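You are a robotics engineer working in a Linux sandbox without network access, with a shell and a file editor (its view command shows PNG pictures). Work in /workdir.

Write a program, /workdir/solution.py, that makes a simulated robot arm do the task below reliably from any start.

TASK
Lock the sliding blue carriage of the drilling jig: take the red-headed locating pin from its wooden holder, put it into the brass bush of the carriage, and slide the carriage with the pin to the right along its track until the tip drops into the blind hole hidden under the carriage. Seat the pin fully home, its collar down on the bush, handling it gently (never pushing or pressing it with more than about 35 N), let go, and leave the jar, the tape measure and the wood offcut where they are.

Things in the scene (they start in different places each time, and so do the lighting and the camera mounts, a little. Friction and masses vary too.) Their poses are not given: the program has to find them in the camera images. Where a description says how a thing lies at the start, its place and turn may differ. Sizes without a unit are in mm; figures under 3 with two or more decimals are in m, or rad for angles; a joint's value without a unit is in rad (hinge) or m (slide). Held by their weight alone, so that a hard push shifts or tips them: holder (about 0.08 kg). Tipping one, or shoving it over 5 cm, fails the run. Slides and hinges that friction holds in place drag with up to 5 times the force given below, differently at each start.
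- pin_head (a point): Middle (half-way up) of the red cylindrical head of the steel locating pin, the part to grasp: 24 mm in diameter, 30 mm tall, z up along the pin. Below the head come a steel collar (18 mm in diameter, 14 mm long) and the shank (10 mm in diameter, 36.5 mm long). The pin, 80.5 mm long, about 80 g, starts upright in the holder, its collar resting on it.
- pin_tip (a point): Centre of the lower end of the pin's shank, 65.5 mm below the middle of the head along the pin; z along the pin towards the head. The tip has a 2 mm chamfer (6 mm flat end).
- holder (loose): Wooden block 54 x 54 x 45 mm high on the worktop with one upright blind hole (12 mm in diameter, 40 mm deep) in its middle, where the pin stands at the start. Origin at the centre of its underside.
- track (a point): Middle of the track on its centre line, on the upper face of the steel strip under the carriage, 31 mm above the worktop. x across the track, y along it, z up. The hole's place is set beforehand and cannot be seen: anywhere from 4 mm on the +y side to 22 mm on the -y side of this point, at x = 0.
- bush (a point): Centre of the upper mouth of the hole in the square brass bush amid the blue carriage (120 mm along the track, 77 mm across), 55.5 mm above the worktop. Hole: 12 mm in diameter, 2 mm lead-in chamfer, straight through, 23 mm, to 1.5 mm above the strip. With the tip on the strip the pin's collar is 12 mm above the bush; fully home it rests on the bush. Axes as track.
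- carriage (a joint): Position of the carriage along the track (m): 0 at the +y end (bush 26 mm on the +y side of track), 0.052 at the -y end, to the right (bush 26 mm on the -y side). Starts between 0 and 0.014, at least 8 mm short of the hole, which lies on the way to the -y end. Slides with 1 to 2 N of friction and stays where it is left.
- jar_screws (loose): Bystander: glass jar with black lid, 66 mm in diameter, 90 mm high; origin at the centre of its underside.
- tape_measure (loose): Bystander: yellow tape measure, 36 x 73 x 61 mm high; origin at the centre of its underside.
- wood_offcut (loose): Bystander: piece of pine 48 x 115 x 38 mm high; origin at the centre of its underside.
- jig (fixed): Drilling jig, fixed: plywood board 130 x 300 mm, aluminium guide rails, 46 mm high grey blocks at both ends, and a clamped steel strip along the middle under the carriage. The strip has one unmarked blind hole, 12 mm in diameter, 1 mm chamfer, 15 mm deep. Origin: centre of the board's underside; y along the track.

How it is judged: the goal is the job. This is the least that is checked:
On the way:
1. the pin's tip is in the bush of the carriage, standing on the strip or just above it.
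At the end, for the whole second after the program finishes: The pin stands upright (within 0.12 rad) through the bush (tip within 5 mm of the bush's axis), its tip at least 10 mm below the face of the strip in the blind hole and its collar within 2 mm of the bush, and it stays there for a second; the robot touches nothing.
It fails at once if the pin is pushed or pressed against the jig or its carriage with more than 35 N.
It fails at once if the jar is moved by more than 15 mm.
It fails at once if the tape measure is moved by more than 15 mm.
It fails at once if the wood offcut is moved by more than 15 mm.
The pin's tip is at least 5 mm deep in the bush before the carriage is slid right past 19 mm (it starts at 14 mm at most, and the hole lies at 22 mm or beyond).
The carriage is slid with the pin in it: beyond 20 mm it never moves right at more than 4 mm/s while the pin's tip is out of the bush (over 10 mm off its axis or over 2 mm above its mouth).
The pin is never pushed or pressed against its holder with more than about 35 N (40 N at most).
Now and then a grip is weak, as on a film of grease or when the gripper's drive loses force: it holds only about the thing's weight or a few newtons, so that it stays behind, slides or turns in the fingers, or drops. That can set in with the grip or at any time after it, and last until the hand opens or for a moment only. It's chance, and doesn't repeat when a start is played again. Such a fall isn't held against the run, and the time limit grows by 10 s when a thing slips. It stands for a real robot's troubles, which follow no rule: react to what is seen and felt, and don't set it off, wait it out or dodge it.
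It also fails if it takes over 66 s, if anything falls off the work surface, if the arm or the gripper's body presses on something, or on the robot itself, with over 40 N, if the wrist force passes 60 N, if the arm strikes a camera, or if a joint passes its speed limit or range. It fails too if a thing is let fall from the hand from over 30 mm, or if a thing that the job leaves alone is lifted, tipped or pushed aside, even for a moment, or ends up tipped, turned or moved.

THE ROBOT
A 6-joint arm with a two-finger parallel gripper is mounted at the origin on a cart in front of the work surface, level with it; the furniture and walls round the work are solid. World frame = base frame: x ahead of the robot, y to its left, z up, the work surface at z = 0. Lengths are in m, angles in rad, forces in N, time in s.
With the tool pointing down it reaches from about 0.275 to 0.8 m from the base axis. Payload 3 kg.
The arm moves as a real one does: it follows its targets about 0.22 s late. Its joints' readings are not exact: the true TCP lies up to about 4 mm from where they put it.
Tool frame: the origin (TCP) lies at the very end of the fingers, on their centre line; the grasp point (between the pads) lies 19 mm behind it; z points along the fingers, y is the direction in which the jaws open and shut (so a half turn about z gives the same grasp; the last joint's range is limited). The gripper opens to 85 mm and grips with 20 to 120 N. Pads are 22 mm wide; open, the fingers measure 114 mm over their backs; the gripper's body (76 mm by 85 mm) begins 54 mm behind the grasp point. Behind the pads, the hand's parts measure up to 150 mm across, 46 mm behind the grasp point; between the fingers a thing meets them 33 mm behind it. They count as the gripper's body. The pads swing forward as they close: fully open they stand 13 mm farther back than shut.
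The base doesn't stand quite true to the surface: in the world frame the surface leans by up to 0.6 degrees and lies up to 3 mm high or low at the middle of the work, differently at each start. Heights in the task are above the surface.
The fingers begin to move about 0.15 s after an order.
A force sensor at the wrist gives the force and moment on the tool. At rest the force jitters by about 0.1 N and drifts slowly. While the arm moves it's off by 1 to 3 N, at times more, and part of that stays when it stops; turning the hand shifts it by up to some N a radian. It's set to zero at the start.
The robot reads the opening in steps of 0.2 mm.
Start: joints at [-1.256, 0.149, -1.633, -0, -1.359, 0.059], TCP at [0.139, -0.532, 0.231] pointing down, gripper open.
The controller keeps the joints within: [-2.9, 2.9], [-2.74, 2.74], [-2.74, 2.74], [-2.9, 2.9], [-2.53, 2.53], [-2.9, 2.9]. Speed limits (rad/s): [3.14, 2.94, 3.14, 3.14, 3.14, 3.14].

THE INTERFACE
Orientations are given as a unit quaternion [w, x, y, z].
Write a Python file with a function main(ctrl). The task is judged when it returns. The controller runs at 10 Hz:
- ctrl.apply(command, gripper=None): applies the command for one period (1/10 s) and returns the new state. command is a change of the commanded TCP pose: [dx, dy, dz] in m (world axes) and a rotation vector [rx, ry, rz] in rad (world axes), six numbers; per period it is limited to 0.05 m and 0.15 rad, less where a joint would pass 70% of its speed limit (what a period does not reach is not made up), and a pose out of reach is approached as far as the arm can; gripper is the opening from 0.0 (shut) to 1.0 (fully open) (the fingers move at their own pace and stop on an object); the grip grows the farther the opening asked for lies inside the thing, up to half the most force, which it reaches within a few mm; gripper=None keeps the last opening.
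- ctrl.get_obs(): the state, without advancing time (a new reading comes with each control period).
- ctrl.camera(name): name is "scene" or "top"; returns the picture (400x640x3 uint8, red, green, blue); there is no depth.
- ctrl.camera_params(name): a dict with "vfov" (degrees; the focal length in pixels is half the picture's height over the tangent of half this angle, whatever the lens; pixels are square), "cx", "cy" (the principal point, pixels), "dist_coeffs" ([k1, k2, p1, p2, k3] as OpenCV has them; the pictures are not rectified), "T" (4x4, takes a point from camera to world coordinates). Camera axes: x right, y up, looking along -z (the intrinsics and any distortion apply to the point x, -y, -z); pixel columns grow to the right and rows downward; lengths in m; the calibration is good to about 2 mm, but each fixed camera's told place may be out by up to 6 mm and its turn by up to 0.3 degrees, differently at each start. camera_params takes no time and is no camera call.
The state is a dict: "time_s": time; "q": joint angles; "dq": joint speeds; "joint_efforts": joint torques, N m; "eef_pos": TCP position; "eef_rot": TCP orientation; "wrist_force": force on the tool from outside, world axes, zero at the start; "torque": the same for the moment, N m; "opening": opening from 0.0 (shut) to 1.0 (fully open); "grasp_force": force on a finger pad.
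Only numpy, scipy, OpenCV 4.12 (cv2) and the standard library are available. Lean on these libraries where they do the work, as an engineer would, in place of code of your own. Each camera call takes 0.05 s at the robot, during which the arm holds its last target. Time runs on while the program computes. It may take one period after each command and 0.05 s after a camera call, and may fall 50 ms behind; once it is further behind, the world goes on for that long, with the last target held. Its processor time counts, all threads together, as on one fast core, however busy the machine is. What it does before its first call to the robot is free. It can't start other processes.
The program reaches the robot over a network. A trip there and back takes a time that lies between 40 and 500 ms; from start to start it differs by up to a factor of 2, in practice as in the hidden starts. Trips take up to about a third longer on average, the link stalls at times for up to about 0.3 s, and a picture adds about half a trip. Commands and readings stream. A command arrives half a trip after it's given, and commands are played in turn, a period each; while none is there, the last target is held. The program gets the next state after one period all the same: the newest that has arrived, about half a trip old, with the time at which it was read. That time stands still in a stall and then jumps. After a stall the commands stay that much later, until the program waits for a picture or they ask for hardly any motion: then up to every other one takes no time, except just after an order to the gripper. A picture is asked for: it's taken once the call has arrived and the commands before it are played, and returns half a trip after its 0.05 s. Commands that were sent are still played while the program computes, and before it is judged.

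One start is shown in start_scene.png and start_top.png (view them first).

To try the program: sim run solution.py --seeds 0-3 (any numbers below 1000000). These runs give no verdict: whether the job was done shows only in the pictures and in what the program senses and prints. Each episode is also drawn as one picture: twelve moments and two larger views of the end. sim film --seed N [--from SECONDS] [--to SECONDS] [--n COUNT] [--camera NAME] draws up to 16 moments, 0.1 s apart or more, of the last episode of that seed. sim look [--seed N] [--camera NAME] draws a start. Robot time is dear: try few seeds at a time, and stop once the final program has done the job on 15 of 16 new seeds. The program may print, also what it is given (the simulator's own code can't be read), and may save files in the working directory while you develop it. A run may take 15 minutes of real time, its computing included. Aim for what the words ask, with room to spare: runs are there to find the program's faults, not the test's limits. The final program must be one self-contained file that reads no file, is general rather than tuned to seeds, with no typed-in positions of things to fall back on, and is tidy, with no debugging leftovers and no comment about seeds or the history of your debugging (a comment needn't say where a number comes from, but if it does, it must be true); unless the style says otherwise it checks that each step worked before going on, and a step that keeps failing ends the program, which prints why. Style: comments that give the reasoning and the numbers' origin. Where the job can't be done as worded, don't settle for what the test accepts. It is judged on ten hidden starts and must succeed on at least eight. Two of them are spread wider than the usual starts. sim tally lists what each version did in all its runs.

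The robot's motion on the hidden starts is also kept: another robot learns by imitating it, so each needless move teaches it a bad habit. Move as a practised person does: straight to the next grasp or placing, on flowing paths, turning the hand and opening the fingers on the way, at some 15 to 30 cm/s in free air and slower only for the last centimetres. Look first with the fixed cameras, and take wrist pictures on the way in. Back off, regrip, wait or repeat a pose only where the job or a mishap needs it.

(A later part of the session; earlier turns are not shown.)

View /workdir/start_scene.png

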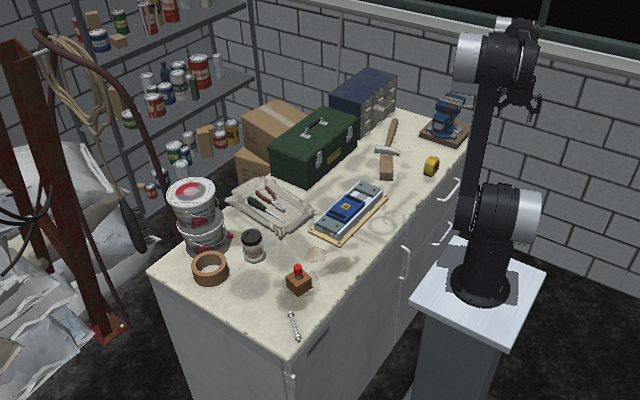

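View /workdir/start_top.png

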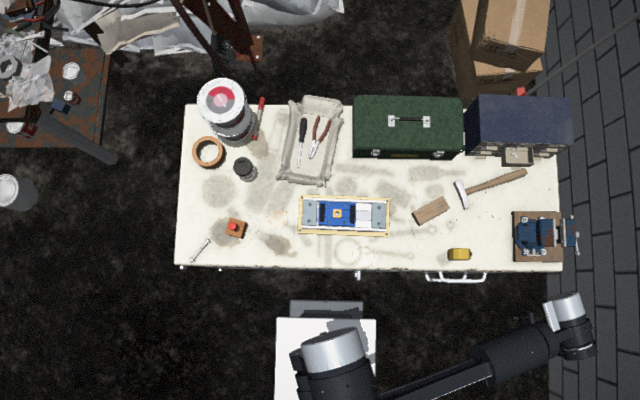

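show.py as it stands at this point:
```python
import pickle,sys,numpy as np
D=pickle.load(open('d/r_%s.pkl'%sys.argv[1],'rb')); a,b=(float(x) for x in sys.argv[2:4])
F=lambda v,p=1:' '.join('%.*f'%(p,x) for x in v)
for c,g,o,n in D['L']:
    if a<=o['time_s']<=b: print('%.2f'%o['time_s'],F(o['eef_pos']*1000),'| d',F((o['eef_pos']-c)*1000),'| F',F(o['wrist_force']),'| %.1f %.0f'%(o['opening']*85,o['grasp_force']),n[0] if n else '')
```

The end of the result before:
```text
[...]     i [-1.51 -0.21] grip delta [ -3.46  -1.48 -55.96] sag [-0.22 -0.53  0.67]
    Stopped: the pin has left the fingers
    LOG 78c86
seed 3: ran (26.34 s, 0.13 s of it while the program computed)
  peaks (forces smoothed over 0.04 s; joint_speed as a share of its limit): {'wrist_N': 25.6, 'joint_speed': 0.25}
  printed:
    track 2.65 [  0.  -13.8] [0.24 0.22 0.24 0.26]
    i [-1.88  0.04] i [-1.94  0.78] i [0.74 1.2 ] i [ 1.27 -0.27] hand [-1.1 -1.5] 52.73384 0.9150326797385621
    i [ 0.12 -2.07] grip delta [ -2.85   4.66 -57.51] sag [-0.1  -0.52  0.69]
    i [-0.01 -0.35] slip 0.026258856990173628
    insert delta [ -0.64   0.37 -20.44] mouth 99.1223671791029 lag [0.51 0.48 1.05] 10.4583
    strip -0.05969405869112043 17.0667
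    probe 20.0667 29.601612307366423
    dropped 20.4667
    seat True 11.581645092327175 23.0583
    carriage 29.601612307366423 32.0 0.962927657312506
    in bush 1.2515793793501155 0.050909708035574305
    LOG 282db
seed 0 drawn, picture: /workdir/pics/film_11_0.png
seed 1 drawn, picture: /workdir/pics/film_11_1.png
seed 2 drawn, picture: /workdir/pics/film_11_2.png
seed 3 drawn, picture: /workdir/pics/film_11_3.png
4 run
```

```bash
cd /workdir; python3 show.py 79caa 9.9 22; echo; python3 show.py a1022 15.8 23; echo;  python3 show.py 78c86 6.5 9;  echo; python3 show.py 282db 16.5 23.5
```

```text
10.07 523.2 -26.9 120.3 | d -0.1 0.1 2.4 | F -0.5 0.1 -0.9 | 22.4 60 descend
10.18 523.2 -27.1 120.3 | d -0.4 0.0 4.4 | F -0.3 0.2 -1.0 | 22.4 60 descend
10.28 523.5 -27.2 120.3 | d -0.3 -0.0 7.4 | F -0.3 0.0 -1.0 | 22.4 60 descend
10.38 524.0 -27.3 120.3 | d 0.1 -0.1 10.4 | F -0.5 0.1 -1.1 | 22.4 60 descend
10.48 524.7 -27.4 119.1 | d 0.8 -0.2 11.8 | F 0.1 0.1 -0.5 | 22.4 60 descend
10.58 524.3 -27.5 115.4 | d 0.3 -0.3 9.4 | F -0.4 -0.1 -0.7 | 22.4 60 descend
10.68 523.9 -27.6 111.8 | d -0.1 -0.3 6.4 | F 0.1 -0.1 -0.4 | 22.4 60 descend
10.77 523.9 -27.6 109.5 | d -0.1 -0.4 4.5 | F -0.8 -0.1 -0.8 | 22.4 60 descend
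10.88 524.0 -27.6 107.6 | d -0.1 -0.4 2.8 | F -0.5 -0.1 -1.0 | 22.4 60 descend
10.98 524.0 -27.6 106.5 | d 0.0 -0.4 1.8 | F -0.2 0.1 -1.1 | 22.4 60 descend
11.07 524.1 -27.6 106.0 | d 0.0 -0.4 1.8 | F -0.4 0.1 -1.4 | 22.4 60 descend
11.18 524.1 -27.6 105.6 | d 0.1 -0.4 1.9 | F -0.5 0.1 -1.3 | 22.4 60 descend
11.28 524.1 -27.6 105.4 | d 0.1 -0.4 2.1 | F -0.7 0.0 -1.1 | 22.4 60 descend
11.37 524.2 -27.6 105.0 | d 0.1 -0.4 1.9 | F -0.7 -0.0 -1.2 | 22.4 60 descend
11.47 524.1 -27.6 104.5 | d 0.1 -0.4 1.8 | F -0.4 0.0 -1.6 | 22.4 60 descend
11.57 524.1 -27.6 104.0 | d 0.1 -0.4 1.9 | F -0.4 0.1 -1.1 | 22.4 60 descend
11.67 524.1 -27.6 103.8 | d 0.1 -0.4 2.0 | F -0.5 -0.1 -1.0 | 22.4 60 descend
11.78 524.1 -27.6 103.3 | d 0.1 -0.4 1.9 | F -0.1 -0.1 -1.0 | 22.4 60 descend
11.88 524.1 -27.7 102.9 | d 0.1 -0.4 1.9 | F -0.4 -0.1 -1.2 | 22.4 60 descend
11.97 524.1 -27.7 102.5 | d 0.0 -0.4 1.9 | F -0.1 -0.1 -1.2 | 22.4 60 descend
12.07 524.1 -27.6 102.1 | d 0.1 -0.4 1.9 | F -0.1 0.2 -1.2 | 22.4 60 descend
12.18 524.1 -27.3 101.7 | d 0.1 -0.1 1.9 | F -0.2 0.0 -1.3 | 22.4 60 descend
12.28 524.1 -27.2 101.2 | d 0.1 0.0 1.8 | F -0.3 0.1 -1.1 | 22.4 60 descend
12.37 524.1 -27.3 100.9 | d 0.1 -0.0 2.0 | F -0.2 0.1 -1.0 | 22.4 60 descend
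12.48 524.1 -27.2 100.5 | d 0.1 0.0 1.9 | F -0.2 0.1 -0.7 | 22.4 60 descend
12.58 524.1 -27.2 100.0 | d 0.1 0.0 1.9 | F -0.0 -0.0 -0.8 | 22.4 60 descend
12.68 524.1 -27.3 99.6 | d 0.1 -0.0 1.9 | F -0.1 -0.3 -0.8 | 22.4 60 descend
12.77 524.1 -27.3 99.3 | d 0.1 -0.0 2.0 | F -0.1 -0.2 -0.6 | 22.4 60 descend
12.88 524.1 -27.2 98.8 | d 0.1 0.0 1.8 | F -0.1 -0.2 -0.5 | 22.4 60 descend
12.97 524.1 -27.2 98.5 | d 0.1 0.0 2.0 | F 0.2 -0.5 -0.4 | 22.4 60 descend
13.07 524.1 -27.2 98.0 | d 0.1 0.0 1.9 | F 0.3 -0.4 -0.6 | 22.4 60 descend
13.16 524.1 -27.3 97.7 | d 0.1 0.0 2.0 | F 0.2 -0.4 -0.4 | 22.4 60 descend
13.28 524.1 -27.2 97.2 | d 0.0 0.0 2.5 | F -0.0 -0.4 -0.8 | 22.4 60 descend
13.38 524.1 -27.2 96.7 | d 0.0 0.0 4.0 | F -0.0 -0.5 -0.6 | 22.4 60 descend
13.48 524.1 -27.2 96.2 | d 0.1 0.0 6.5 | F -0.5 -0.2 -0.5 | 22.4 60 descend
13.58 524.1 -27.3 95.2 | d 0.1 0.0 8.5 | F -0.1 -0.4 -0.4 | 22.4 60 descend
13.68 524.2 -27.3 93.4 | d 0.1 -0.0 9.4 | F 0.3 -0.4 -0.4 | 22.4 60 descend
13.78 524.2 -27.2 90.8 | d 0.1 0.0 8.2 | F 0.1 -0.6 -0.1 | 22.4 60 descend
13.88 524.1 -27.2 88.3 | d 0.1 0.0 6.4 | F -0.3 -0.4 -0.3 | 22.4 60 descend
13.97 524.1 -27.2 85.8 | d 0.0 0.0 4.2 | F -0.4 -0.7 0.7 | 22.4 60 descend
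14.08 524.1 -27.2 84.0 | d 0.1 0.0 2.7 | F 0.3 -0.7 0.3 | 22.4 60 descend
14.18 524.1 -27.3 83.0 | d 0.0 -0.0 1.8 | F 0.2 -0.7 0.0 | 22.4 60 descend
14.28 524.1 -27.3 82.4 | d 0.1 0.0 1.2 | F 0.3 -1.0 -0.0 | 22.4 60 descend
14.38 524.1 -27.3 82.1 | d 0.1 -0.0 1.2 | F 0.3 -1.1 0.1 | 22.4 60 descend
14.47 524.1 -27.3 81.9 | d 0.1 -0.0 1.3 | F 0.4 -1.0 0.0 | 22.4 60 descend
14.58 524.1 -27.2 81.8 | d 0.1 0.0 1.5 | F 0.4 -0.9 -0.2 | 22.4 60 descend
14.68 524.1 -27.3 81.5 | d 0.1 -0.0 1.5 | F 0.3 -0.9 -0.1 | 22.4 60 descend
14.77 524.1 -27.3 81.3 | d 0.1 -0.0 1.4 | F 0.5 -0.9 0.1 | 22.4 60 descend
14.88 524.0 -27.5 80.9 | d -0.0 -0.3 1.3 | F -0.1 -0.4 -1.0 | 22.4 60 descend
14.97 523.9 -27.6 80.6 | d -0.1 -0.3 1.4 | F 0.1 -0.3 -0.6 | 22.4 60 descend
15.07 524.0 -27.5 80.4 | d -0.1 -0.3 1.5 | F -0.1 -0.2 -0.6 | 22.4 60 descend
15.17 524.0 -27.6 80.1 | d -0.0 -0.3 1.5 | F -0.3 -0.1 -0.7 | 22.4 60 descend
15.28 524.0 -27.5 79.8 | d -0.0 -0.3 1.4 | F -0.1 -0.3 -0.8 | 22.4 60 descend
15.38 524.0 -27.6 79.5 | d -0.0 -0.3 1.4 | F -0.1 -0.4 -0.8 | 22.4 60 descend
15.47 524.1 -27.5 79.3 | d 0.0 -0.3 1.5 | F -0.2 -0.3 -0.9 | 22.4 60 descend
15.57 524.1 -27.5 79.0 | d 0.0 -0.3 1.5 | F -0.3 -0.4 -0.7 | 22.4 60 descend
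15.68 524.1 -27.5 78.9 | d 0.1 -0.3 1.5 | F -0.4 -0.4 2.8 | 22.4 61 descend
15.78 524.1 -27.6 78.8 | d 0.1 -0.3 1.6 | F -1.2 -0.5 5.5 | 22.4 61 descend
15.88 524.2 -27.6 78.8 | d 0.2 -0.3 1.7 | F -1.8 -0.7 8.6 | 22.4 62 descend
15.97 524.2 -27.6 78.8 | d 0.2 -0.1 1.6 | F -2.2 -0.6 10.3 | 22.4 62 slide
16.08 524.3 -27.6 78.7 | d 0.4 0.3 1.6 | F -2.6 -0.9 12.0 | 22.4 62 slide
16.16 524.3 -27.6 78.7 | d -0.8 0.8 -1.7 | F -2.7 -0.7 12.3 | 22.4 62 slide
16.28 524.3 -27.6 78.7 | d -0.6 1.6 -1.7 | F -3.0 -0.8 12.3 | 22.4 62 slide
16.36 524.3 -27.7 78.7 | d -0.3 2.4 -1.7 | F -2.3 -0.1 12.2 | 22.4 62 slide
16.48 524.5 -28.3 78.7 | d 1.4 2.6 1.6 | F -1.5 2.8 11.9 | 22.4 62 slide
16.58 524.7 -28.8 78.7 | d 1.7 2.8 1.6 | F -1.2 3.0 11.8 | 22.4 62 slide
16.68 524.8 -29.4 78.7 | d 2.0 3.1 1.6 | F -0.9 3.4 11.8 | 22.4 62 slide
16.78 524.8 -30.0 78.7 | d 2.3 3.3 1.6 | F -0.6 6.0 11.8 | 22.4 62 slide
16.88 524.8 -30.5 78.7 | d 2.5 3.6 1.6 | F 0.6 7.6 16.8 | 22.4 62 slide
16.97 524.7 -31.0 78.7 | d 2.6 4.0 1.5 | F -0.1 7.7 18.0 | 22.4 63 slide
17.08 524.6 -31.9 78.6 | d 2.7 3.9 1.4 | F -1.1 8.1 18.9 | 22.4 63 slide
17.18 524.4 -32.6 78.5 | d 2.8 4.0 1.3 | F -0.4 9.1 23.8 | 22.4 63 slide
17.28 524.4 -33.3 78.5 | d 2.9 4.1 1.1 | F -0.8 9.7 23.6 | 22.4 63 slide
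17.38 524.3 -34.1 78.5 | d 3.0 4.1 0.9 | F -1.7 9.6 23.7 | 22.4 63 slide
17.48 524.1 -34.9 78.4 | d 3.1 4.2 0.7 | F -0.9 10.4 28.3 | 22.4 64 slide
17.58 524.0 -35.6 78.4 | d 3.2 4.3 0.4 | F -1.5 11.0 28.3 | 22.4 64 slide
17.68 524.0 -36.4 78.4 | d 3.3 4.4 0.1 | F -2.9 11.1 28.4 | 22.4 64 slide
17.77 523.8 -37.1 78.4 | d 3.4 4.5 -0.2 | F -1.4 12.3 33.5 | 22.4 64 slide
17.88 523.7 -37.9 78.3 | d 3.5 4.4 -0.6 | F -2.2 12.4 33.5 | 22.4 64 slide
17.97 523.7 -38.6 78.3 | d 3.7 4.6 -0.9 | F -2.7 12.8 33.7 | 22.4 64 slide
18.07 523.4 -39.5 78.3 | d 3.7 4.5 -1.1 | F -2.1 12.3 32.9 | 22.4 64 slide
18.18 523.0 -40.4 78.4 | d 3.5 4.4 -1.4 | F -0.4 11.0 28.3 | 22.4 64 slide
18.27 522.7 -41.2 78.4 | d 3.5 4.5 -1.7 | F -0.3 10.5 26.6 | 22.4 64 slide
18.38 522.4 -42.1 78.4 | d 3.4 4.3 -1.9 | F 0.8 10.4 24.5 | 22.4 63 slide
18.48 522.1 -43.1 78.4 | d 3.3 4.2 -2.0 | F 0.8 9.3 22.0 | 22.4 63 slide
18.57 521.9 -43.9 78.5 | d 3.2 4.2 -2.1 | F 0.9 9.3 20.6 | 22.4 63 slide
18.68 521.6 -44.8 78.5 | d 3.1 4.1 -2.2 | F 1.3 8.9 18.7 | 22.4 63 slide
18.78 521.3 -45.8 78.5 | d 3.1 4.0 -2.3 | F 1.3 8.8 17.5 | 22.4 63 slide
18.88 521.0 -46.6 78.5 | d 3.0 4.0 -2.3 | F 1.8 8.6 16.2 | 22.4 63 slide
18.98 520.8 -47.5 78.5 | d 3.0 3.9 -2.3 | F 1.9 8.0 15.2 | 22.4 62 slide
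19.07 520.6 -48.2 78.5 | d 3.0 4.0 -2.3 | F 1.6 7.8 14.7 | 22.4 62 slide
19.18 520.3 -49.2 78.5 | d 2.9 3.9 -2.3 | F 1.5 7.6 14.4 | 22.4 62 slide
19.28 520.1 -50.1 78.5 | d 2.9 3.8 -2.3 | F 1.7 7.5 13.7 | 22.4 62 slide
19.38 519.9 -50.8 78.5 | d 2.9 3.9 -2.4 | F 1.7 6.9 12.9 | 22.4 62 slide
19.48 519.6 -51.7 78.5 | d 2.8 3.8 -2.4 | F 1.9 6.5 12.7 | 22.4 62 slide
19.58 519.2 -52.7 78.4 | d 2.7 3.7 -2.5 | F 2.4 6.2 12.1 | 22.4 62 slide
19.68 518.9 -53.6 78.2 | d 2.5 3.6 -2.6 | F 2.1 5.8 9.8 | 22.4 62 slide
19.77 518.1 -54.5 77.6 | d 1.9 3.5 -3.2 | F 3.5 3.1 2.3 | 22.4 61 slide
19.88 517.4 -55.7 77.5 | d 1.3 2.3 -2.8 | F 4.7 2.5 -4.3 | 22.4 60 descend
19.98 517.0 -56.6 77.7 | d 0.9 1.4 -2.1 | F 5.8 2.3 -4.5 | 22.4 60 descend
20.07 516.8 -57.3 77.6 | d 0.7 0.7 -1.5 | F 5.9 2.6 -4.3 | 22.4 60 descend
20.18 516.7 -57.8 77.6 | d 0.6 0.2 -1.0 | F 5.9 2.4 -2.5 | 22.4 60 descend
20.28 516.7 -58.0 77.6 | d 0.6 0.0 -0.4 | F 5.9 2.3 -1.4 | 22.4 60 descend
20.38 516.6 -58.1 77.5 | d 0.4 -0.1 0.2 | F 6.4 2.2 -0.5 | 22.4 61 descend
20.47 516.6 -58.1 77.5 | d 0.4 -0.1 0.7 | F 6.7 2.1 0.4 | 22.4 61 descend
20.58 516.6 -58.1 77.4 | d 0.5 -0.1 1.2 | F 5.2 2.3 2.4 | 22.4 61 descend
20.68 516.6 -58.1 77.2 | d 0.5 -0.1 1.6 | F 4.8 2.6 2.8 | 22.4 61 descend
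20.77 516.6 -58.1 77.0 | d 0.5 -0.1 2.0 | F 4.0 2.8 3.0 | 22.4 61 descend
20.88 516.6 -58.1 76.8 | d 0.5 -0.1 2.3 | F 3.7 2.9 3.7 | 22.4 61 descend
20.97 516.6 -58.1 76.6 | d 0.5 -0.1 2.3 | F 3.8 3.1 4.1 | 22.4 61 descend
21.08 516.6 -58.1 76.1 | d 0.5 -0.1 2.0 | F 4.4 4.0 1.0 | 22.4 61 descend
21.18 516.6 -58.1 75.9 | d 0.5 -0.1 2.3 | F 4.1 4.4 0.9 | 22.4 61 descend
21.27 516.6 -58.1 75.8 | d 0.5 -0.1 2.4 | F 4.0 4.7 0.8 | 22.4 61 descend
21.38 516.7 -58.1 75.7 | d 0.6 -0.1 2.4 | F 3.6 4.7 0.6 | 22.4 61 descend
21.48 516.7 -58.1 75.6 | d 0.6 -0.1 2.4 | F 3.5 4.7 0.7 | 22.4 61 descend
21.57 516.7 -58.1 75.5 | d 0.6 -0.1 2.4 | F 3.6 4.8 0.3 | 22.4 61 descend
21.68 516.7 -58.1 75.4 | d 0.6 -0.1 2.4 | F 3.3 4.6 0.3 | 22.4 61 descend
21.78 516.7 -58.1 75.4 | d 0.6 -0.1 2.5 | F 3.3 4.7 0.4 | 22.4 61 descend
21.88 516.7 -58.1 75.3 | d 0.6 -0.1 2.4 | F 3.1 4.6 0.6 | 22.4 61 descend
21.98 516.8 -58.1 75.3 | d 0.6 -0.1 2.5 | F 3.0 4.6 0.3 | 22.4 61 descend

15.86 432.6 -31.9 80.5 | d -0.1 -0.4 1.5 | F -0.1 0.3 -0.9 | 22.4 59 descend
15.97 432.6 -31.9 80.3 | d -0.0 -0.4 1.5 | F -0.1 0.3 -0.8 | 22.4 59 descend
16.07 432.7 -31.9 80.1 | d 0.0 -0.4 1.4 | F -0.2 0.1 -0.9 | 22.4 59 descend
16.17 432.7 -31.9 79.9 | d 0.0 -0.4 1.4 | F -0.0 0.3 -0.7 | 22.4 59 descend
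16.27 432.7 -31.9 79.7 | d 0.1 -0.4 1.5 | F -0.5 0.1 2.3 | 22.4 59 descend
16.36 432.7 -31.9 79.7 | d 0.1 -0.4 1.6 | F -0.9 -0.1 4.0 | 22.4 59 descend
16.48 432.8 -31.9 79.6 | d 0.2 -0.4 1.6 | F -1.6 -0.3 7.5 | 22.4 60 descend
16.58 432.8 -31.9 79.6 | d 0.2 -0.4 1.6 | F -2.0 -0.4 10.4 | 22.4 60 descend
16.68 432.9 -31.9 79.6 | d 0.2 -0.2 1.6 | F -2.4 -0.5 12.4 | 22.4 60 slide
16.77 432.9 -31.9 79.5 | d 0.1 0.2 1.5 | F -2.5 -0.6 13.8 | 22.4 60 slide
16.88 432.9 -31.9 79.5 | d -3.7 0.8 -1.2 | F -2.8 -0.6 14.8 | 22.4 60 slide
16.98 432.9 -32.0 79.5 | d -3.8 1.5 -1.2 | F -2.8 -0.6 15.8 | 22.4 61 slide
17.07 433.0 -32.0 79.5 | d -4.0 2.4 -1.3 | F -2.9 -0.7 17.4 | 22.4 61 slide
17.18 433.1 -32.4 79.4 | d -0.4 2.8 1.4 | F -2.1 2.5 20.0 | 22.4 61 slide
17.27 433.1 -32.8 79.4 | d -0.5 3.2 1.3 | F -1.7 4.6 23.1 | 22.4 61 slide
17.37 433.3 -33.4 79.4 | d -0.5 3.5 1.1 | F -1.0 3.3 20.3 | 22.4 61 slide
17.47 433.4 -34.0 79.3 | d -0.6 3.6 0.9 | F 0.7 6.7 27.0 | 22.4 62 slide
17.52 433.5 -34.3 79.3 | d -0.7 4.2 0.7 | F -0.1 7.9 28.9 | 22.4 62 slide
17.68 433.6 -35.2 79.2 | d -0.7 4.1 0.3 | F 1.3 12.2 33.5 | 22.4 62 slide
17.77 433.8 -35.9 79.3 | d -0.8 4.3 0.1 | F 1.1 11.8 31.1 | 22.4 62 slide
17.84 433.8 -36.4 79.3 | d -0.9 4.6 -0.2 | F 1.8 12.3 31.2 | 22.4 62 slide
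17.96 434.0 -37.3 79.3 | d -0.9 4.5 -0.5 | F 2.3 12.0 28.6 | 22.4 62 slide
18.07 434.2 -38.2 79.3 | d -0.9 4.4 -0.7 | F 3.1 11.9 26.4 | 22.4 61 slide
18.18 434.3 -39.2 79.3 | d -1.0 4.3 -1.0 | F 3.6 11.3 23.6 | 22.4 61 slide
18.27 434.5 -40.0 79.4 | d -1.1 4.3 -1.1 | F 4.5 11.3 21.0 | 22.4 61 slide
18.38 434.6 -40.8 79.4 | d -1.3 4.2 -1.2 | F 4.9 10.7 18.5 | 22.4 60 slide
18.48 434.8 -41.7 79.4 | d -1.4 4.1 -1.2 | F 5.1 10.6 15.6 | 22.4 60 slide
18.57 435.0 -42.5 79.4 | d -1.6 4.1 -1.2 | F 5.5 10.0 13.5 | 22.4 60 slide
18.67 435.1 -43.3 79.4 | d -1.7 4.2 -1.3 | F 6.0 9.4 12.3 | 22.4 60 slide
18.77 435.3 -44.2 79.3 | d -1.9 4.0 -1.3 | F 5.4 8.9 11.1 | 22.4 60 slide
18.88 435.5 -45.2 79.2 | d -2.1 3.9 -1.5 | F 5.7 7.7 8.7 | 22.4 60 slide
18.98 435.4 -46.0 78.8 | d -2.4 3.9 -1.8 | F 7.6 7.5 5.1 | 22.4 59 slide
19.08 435.7 -46.8 78.7 | d -2.2 3.0 -1.4 | F 6.5 7.0 4.5 | 22.4 59 descend
19.18 435.8 -47.6 78.6 | d -2.0 2.3 -1.1 | F 5.7 6.9 4.7 | 22.4 59 descend
19.26 436.0 -48.2 78.5 | d -1.8 1.6 -0.7 | F 5.8 6.7 4.4 | 22.4 59 descend
19.37 436.1 -48.9 78.4 | d -1.7 0.9 -0.4 | F 6.2 6.9 4.3 | 22.4 59 descend
19.47 436.2 -49.2 78.2 | d -1.7 0.7 0.0 | F 6.8 7.1 4.6 | 22.4 59 descend
19.57 436.1 -49.3 77.9 | d -1.7 0.6 0.4 | F 7.7 7.4 5.2 | 22.4 59 descend
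19.68 436.1 -49.3 77.7 | d -1.7 0.6 0.7 | F 7.5 7.7 6.6 | 22.4 59 descend
19.77 436.2 -49.3 77.3 | d -1.7 0.6 0.9 | F 6.7 7.1 3.6 | 22.4 59 descend
19.88 436.2 -49.3 76.8 | d -1.6 0.6 1.0 | F 6.0 7.1 2.6 | 22.4 59 descend
19.98 436.3 -49.3 76.3 | d -1.6 0.5 1.1 | F 5.0 6.8 2.1 | 22.4 59 descend
20.07 436.3 -49.3 75.9 | d -1.5 0.6 1.3 | F 4.2 6.4 1.7 | 22.4 59 descend
20.18 436.4 -49.3 75.4 | d -1.4 0.5 1.4 | F 3.8 6.4 1.2 | 22.4 59 descend
20.27 436.6 -49.3 75.0 | d -1.3 0.6 1.6 | F 3.5 6.2 0.5 | 22.4 59 descend
20.38 436.6 -49.3 74.5 | d -1.2 0.5 2.1 | F 2.7 5.6 0.3 | 22.4 59 descend
20.48 436.7 -49.3 74.0 | d -1.1 0.5 3.6 | F 2.3 5.5 -0.0 | 22.4 59 descend
20.54 436.8 -49.3 73.7 | d -1.0 0.5 4.4 | F 2.0 5.5 0.4 | 22.4 59 descend
20.67 437.0 -49.3 73.0 | d -0.9 0.5 4.3 | F 0.9 5.0 0.2 | 22.4 59 descend
20.77 437.3 -49.4 72.1 | d -0.6 0.5 3.7 | F -0.2 5.0 0.3 | 22.4 59 descend
20.88 437.5 -49.5 71.1 | d -0.3 0.3 2.7 | F -1.4 6.1 0.6 | 22.4 59 descend
20.98 437.6 -49.7 70.3 | d -0.2 0.1 1.9 | F -1.8 8.4 1.9 | 22.4 59 descend
21.08 437.7 -49.7 69.8 | d -0.1 0.1 1.4 | F -2.7 8.4 2.2 | 22.4 59 descend
21.18 437.7 -49.7 69.5 | d -0.1 0.1 1.5 | F -2.8 8.7 2.2 | 22.4 59 descend
21.27 437.8 -49.7 69.4 | d -0.1 0.1 1.6 | F -2.8 8.7 2.7 | 22.4 59 descend
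21.38 437.8 -49.7 69.4 | d -0.1 0.1 1.7 | F -3.2 8.6 2.8 | 22.4 59 descend
21.48 437.8 -49.7 69.2 | d -0.1 0.1 1.6 | F -2.5 9.0 2.8 | 22.4 59 descend
21.57 437.7 -49.7 68.7 | d -0.2 0.1 1.2 | F -2.0 8.9 2.2 | 22.4 59 descend
21.68 437.7 -49.7 68.5 | d -0.2 0.1 1.4 | F -1.9 9.0 2.5 | 22.4 59 descend
21.77 437.6 -49.7 68.4 | d -0.2 0.1 1.6 | F -1.9 9.0 2.5 | 22.4 59 descend
21.88 437.6 -49.7 68.3 | d -0.2 0.1 1.6 | F -1.9 9.0 2.6 | 22.4 59 descend
21.98 437.6 -49.7 68.1 | d -0.2 0.1 1.5 | F -2.2 9.0 2.2 | 22.4 59 descend
22.07 437.7 -49.7 67.8 | d -0.2 0.2 1.5 | F -2.2 9.3 4.2 | 22.4 59 descend
22.18 437.7 -49.7 67.8 | d -0.2 0.1 1.7 | F -2.9 9.5 7.1 | 22.4 59 descend
22.26 437.7 -49.7 67.7 | d -0.2 0.1 1.7 | F -3.1 9.7 8.4 | 22.4 60 descend
22.38 437.7 -49.7 67.7 | d -0.2 0.1 1.6 | F -3.9 9.5 11.1 | 22.4 60 open
22.48 437.7 -49.7 67.6 | d -0.2 0.1 1.6 | F -4.3 9.9 13.6 | 22.4 60 open
22.57 437.7 -49.7 67.6 | d -0.2 0.1 1.5 | F -4.8 10.0 15.3 | 22.4 60 open
22.67 437.9 -49.9 67.4 | d -0.0 -0.1 1.4 | F 0.1 -1.0 0.6 | 25.9 0 open
22.77 438.5 -50.4 66.8 | d 0.7 -0.6 0.8 | F 0.3 0.1 0.5 | 40.6 0 open
22.88 438.3 -50.5 66.6 | d 0.4 -0.7 0.0 | F 0.3 0.4 0.2 | 54.7 0 
22.97 438.2 -50.6 66.5 | d 0.4 -0.7 -3.1 | F 0.3 0.4 0.2 | 55.0 0 

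6.54 536.1 312.5 55.7 | d 0.3 -0.2 1.2 | F 0.1 -0.2 0.1 | 55.0 0 close
6.65 536.1 312.5 55.5 | d 0.2 -0.2 1.0 | F -0.2 -0.2 -0.3 | 44.3 0 close
6.76 536.0 312.4 55.3 | d 0.2 -0.3 0.8 | F -0.2 -0.5 1.2 | 28.2 1 close
6.87 536.1 312.4 55.4 | d 0.2 -0.3 0.9 | F -0.4 -0.3 9.1 | 22.4 59 close
6.97 536.1 312.5 55.4 | d 0.2 -0.2 0.6 | F -0.5 -0.3 9.1 | 22.4 59 carry
7.07 536.0 312.4 55.2 | d -4.0 -3.0 -8.2 | F 0.1 -0.1 0.2 | 23.1 24 carry
7.17 536.0 312.4 55.3 | d -4.0 -3.0 -12.8 | F 0.1 -0.0 -0.4 | 23.6 7 carry
7.28 536.0 312.4 55.2 | d -4.0 -3.0 -20.5 | F 0.0 -0.1 -0.2 | 23.6 6 carry
7.38 536.0 312.4 55.2 | d 0.2 -0.3 -24.5 | F -0.1 -0.0 -0.5 | 23.6 6 carry
7.47 536.0 312.4 57.8 | d 0.2 -0.3 -34.8 | F 0.0 -0.7 -1.1 | 23.6 6 carry
7.57 536.5 312.8 65.6 | d 0.7 0.1 -40.7 | F 0.2 -0.2 -0.0 | 23.6 5 carry
7.67 536.6 312.8 75.1 | d 0.8 0.6 -44.2 | F 0.7 0.1 -0.5 | 23.6 4 carry
7.77 536.1 312.5 85.8 | d 0.7 2.8 -44.1 | F -1.1 0.4 -1.3 | 23.1 6 carry
7.88 536.1 312.5 99.6 | d 1.5 9.3 -38.1 | F -0.6 -0.7 0.2 | 17.1 0 carry

16.56 458.1 -38.4 75.2 | d 0.1 -0.3 1.4 | F -0.2 -0.2 -0.9 | 22.4 59 descend
16.67 458.1 -38.4 74.9 | d 0.1 -0.3 1.4 | F -0.2 -0.2 -0.7 | 22.4 59 descend
16.77 458.2 -38.4 74.7 | d 0.1 -0.3 1.5 | F -0.5 -0.3 1.4 | 22.4 59 descend
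16.85 458.2 -38.4 74.7 | d 0.1 -0.3 1.7 | F -0.9 -0.4 3.3 | 22.4 59 descend
16.97 458.2 -38.5 74.6 | d 0.1 -0.3 1.7 | F -1.7 -0.5 7.5 | 22.4 60 descend
17.07 458.3 -38.5 74.6 | d 0.2 -0.3 1.7 | F -2.2 -0.5 10.6 | 22.4 60 descend
17.17 458.3 -38.5 74.5 | d 0.3 -0.1 1.7 | F -2.5 -0.6 12.8 | 22.4 60 slide
17.27 458.3 -38.5 74.5 | d 0.2 0.3 1.6 | F -2.7 -0.7 14.0 | 22.4 60 slide
17.38 458.4 -38.5 74.5 | d 0.2 0.9 1.6 | F -2.8 -0.8 15.1 | 22.4 60 slide
17.47 458.4 -38.5 74.5 | d 0.2 1.7 1.6 | F -3.1 -0.7 15.8 | 22.4 60 slide
17.57 458.4 -38.5 74.5 | d 0.2 2.5 1.6 | F -3.1 -0.7 16.8 | 22.4 60 slide
17.68 458.4 -38.5 74.4 | d -3.6 3.4 -1.2 | F -3.0 -0.8 18.3 | 22.4 61 slide
17.77 458.4 -38.5 74.4 | d -3.6 4.3 -1.3 | F -2.7 -0.5 19.8 | 22.4 61 slide
17.87 458.4 -38.5 74.4 | d -3.6 5.1 -1.4 | F -2.9 -0.4 21.3 | 22.4 61 slide
17.97 458.5 -39.0 74.4 | d 0.1 5.4 1.1 | F -1.7 2.6 22.8 | 22.4 61 slide
18.07 458.6 -39.6 74.4 | d 0.2 5.6 1.0 | F -2.5 4.0 19.8 | 22.4 61 slide
18.17 458.7 -40.1 74.4 | d 0.2 6.0 0.9 | F -0.4 8.1 23.0 | 22.4 61 slide
18.27 458.6 -40.6 74.4 | d 0.2 6.3 0.7 | F 1.2 11.0 22.5 | 22.4 61 slide
18.37 458.6 -41.3 74.4 | d 0.1 6.5 0.6 | F 1.8 10.9 22.3 | 22.4 61 slide
18.46 458.6 -42.0 74.4 | d -1.3 6.6 -2.5 | F 2.1 10.7 21.9 | 22.4 61 slide
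18.56 458.6 -42.8 74.4 | d -1.3 6.6 -2.6 | F 2.4 10.9 21.6 | 22.4 61 slide
18.67 458.6 -43.8 74.4 | d -1.4 6.6 -2.7 | F 3.4 11.2 21.0 | 22.4 61 slide
18.77 458.5 -44.7 74.4 | d -0.2 6.5 0.0 | F 4.7 10.9 20.1 | 22.4 61 slide
18.87 458.5 -45.4 74.4 | d -0.4 6.6 -0.0 | F 5.6 10.9 19.9 | 22.4 61 slide
18.97 458.5 -46.3 74.4 | d -0.6 6.6 -0.1 | F 5.7 11.2 20.0 | 22.4 61 slide
19.07 458.4 -47.1 74.4 | d -0.8 6.6 -0.2 | F 6.5 10.5 19.2 | 22.4 61 slide
19.17 458.5 -48.0 74.4 | d -0.9 6.6 -0.3 | F 5.9 10.3 16.8 | 22.4 61 slide
19.27 458.8 -48.8 74.4 | d -0.8 6.6 -0.4 | F 2.7 10.7 20.9 | 22.4 61 slide
19.37 458.9 -49.7 74.4 | d -0.7 6.6 -0.5 | F 1.3 10.8 22.0 | 22.4 61 slide
19.47 459.0 -50.5 74.4 | d -0.6 6.6 -0.7 | F 0.3 11.0 22.7 | 22.4 61 slide
19.57 459.1 -51.4 74.3 | d -0.6 6.5 -0.9 | F -0.4 10.9 23.0 | 22.4 61 slide
19.67 459.2 -52.2 74.3 | d -0.6 6.5 -1.0 | F -0.7 10.6 22.4 | 22.4 61 slide
19.75 459.2 -53.0 74.3 | d -0.6 6.7 -1.2 | F -0.4 10.2 21.3 | 22.4 61 slide
19.85 459.2 -53.9 74.3 | d -0.6 6.6 -1.4 | F 0.4 9.2 18.9 | 22.4 61 slide
19.98 459.1 -55.0 74.2 | d -0.7 6.3 -1.5 | F 1.3 8.8 15.0 | 22.4 61 slide
20.07 458.9 -55.9 73.8 | d -1.1 6.3 -1.9 | F 2.7 5.9 2.9 | 22.4 59 slide
20.17 458.7 -56.8 73.5 | d -1.2 5.4 -1.7 | F 5.1 6.1 4.2 | 22.4 59 descend
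20.27 458.6 -57.7 73.4 | d -1.3 4.5 -1.3 | F 6.6 6.0 5.3 | 22.4 60 descend
20.37 458.7 -58.4 73.5 | d -1.2 3.8 -0.8 | F 5.3 6.2 4.0 | 22.4 59 descend
20.47 458.7 -58.8 73.4 | d -1.2 3.4 -0.5 | F 5.4 6.1 5.1 | 22.4 59 descend
20.56 458.6 -58.9 73.1 | d -1.3 3.2 -0.1 | F 6.4 6.3 5.2 | 22.4 59 descend
20.68 458.5 -59.0 72.8 | d -1.4 3.2 0.2 | F 7.1 6.2 5.8 | 22.4 60 descend
20.76 458.4 -59.0 72.6 | d -1.5 3.2 0.6 | F 7.4 6.1 6.2 | 22.4 60 descend
20.88 458.5 -59.0 72.1 | d -1.5 3.1 0.7 | F 6.0 6.3 5.4 | 22.4 60 descend
20.98 458.6 -59.1 71.6 | d -1.4 3.1 0.8 | F 5.4 6.1 4.5 | 22.4 60 descend
21.07 458.6 -59.1 71.2 | d -1.4 3.1 0.9 | F 4.8 5.7 4.0 | 22.4 59 descend
21.18 458.7 -59.1 70.6 | d -1.3 3.0 1.0 | F 4.4 5.5 3.9 | 22.4 59 descend
21.26 458.8 -59.1 70.2 | d -1.2 3.0 1.2 | F 3.7 5.5 3.7 | 22.4 59 descend
21.38 458.9 -59.2 69.6 | d -1.1 3.0 1.6 | F 3.0 5.0 3.5 | 22.4 59 descend
21.47 459.0 -59.2 69.2 | d -1.0 3.0 3.2 | F 2.7 5.3 3.2 | 22.4 59 descend
21.57 459.1 -59.2 68.7 | d -0.9 2.9 4.2 | F 1.9 4.9 3.0 | 22.4 59 descend
21.67 459.3 -59.3 68.0 | d -0.7 2.9 4.2 | F 0.8 4.8 2.7 | 22.4 59 descend
21.77 459.5 -59.5 66.8 | d -0.5 2.7 3.4 | F 0.1 6.1 3.2 | 22.4 59 descend
21.86 459.7 -59.7 65.9 | d -0.3 2.5 2.8 | F -0.4 6.2 3.2 | 22.4 59 descend
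21.96 459.9 -59.7 65.0 | d -0.1 2.5 2.0 | F -1.5 6.4 3.3 | 22.4 59 descend
22.07 460.0 -59.7 64.4 | d 0.0 2.4 1.5 | F -1.8 6.5 3.2 | 22.4 59 descend
22.18 460.1 -59.7 64.1 | d 0.1 2.4 1.5 | F -2.1 6.4 3.5 | 22.4 59 descend
22.26 460.1 -59.7 64.0 | d 0.1 2.4 1.7 | F -2.3 6.6 3.9 | 22.4 59 descend
22.35 460.2 -59.7 63.9 | d 0.2 2.4 1.7 | F -2.6 6.7 4.2 | 22.4 59 descend
22.48 460.2 -59.7 63.6 | d 0.2 2.4 1.6 | F -2.9 6.6 4.0 | 22.4 59 descend
22.56 460.3 -59.7 63.5 | d 0.3 2.4 1.6 | F -2.8 6.6 4.1 | 22.4 59 descend
22.67 460.3 -59.7 63.3 | d 0.3 2.4 1.6 | F -3.0 6.6 4.3 | 22.4 59 descend
22.77 460.3 -59.8 63.2 | d 0.3 2.4 1.7 | F -2.9 6.7 3.8 | 22.4 59 descend
22.88 460.4 -59.7 63.0 | d 0.4 2.4 1.7 | F -3.2 6.8 3.9 | 22.4 59 descend
22.97 460.4 -59.7 62.9 | d 0.4 2.4 1.7 | F -3.2 6.7 4.2 | 22.4 59 descend
23.06 460.4 -59.8 62.6 | d 0.4 2.4 1.6 | F -3.0 7.3 9.3 | 22.4 60 descend
23.17 460.4 -59.7 62.6 | d 0.4 2.4 1.6 | F -3.1 7.2 9.4 | 22.4 60 open
23.27 460.4 -59.7 62.6 | d 0.4 2.4 1.6 | F -3.1 7.1 9.5 | 22.4 60 open
23.38 460.4 -59.7 62.6 | d 0.4 2.4 1.5 | F -1.7 6.3 4.0 | 23.1 33 open
23.45 460.9 -60.2 62.1 | d 0.9 2.0 1.1 | F 0.3 0.5 -0.1 | 33.3 0 open
```

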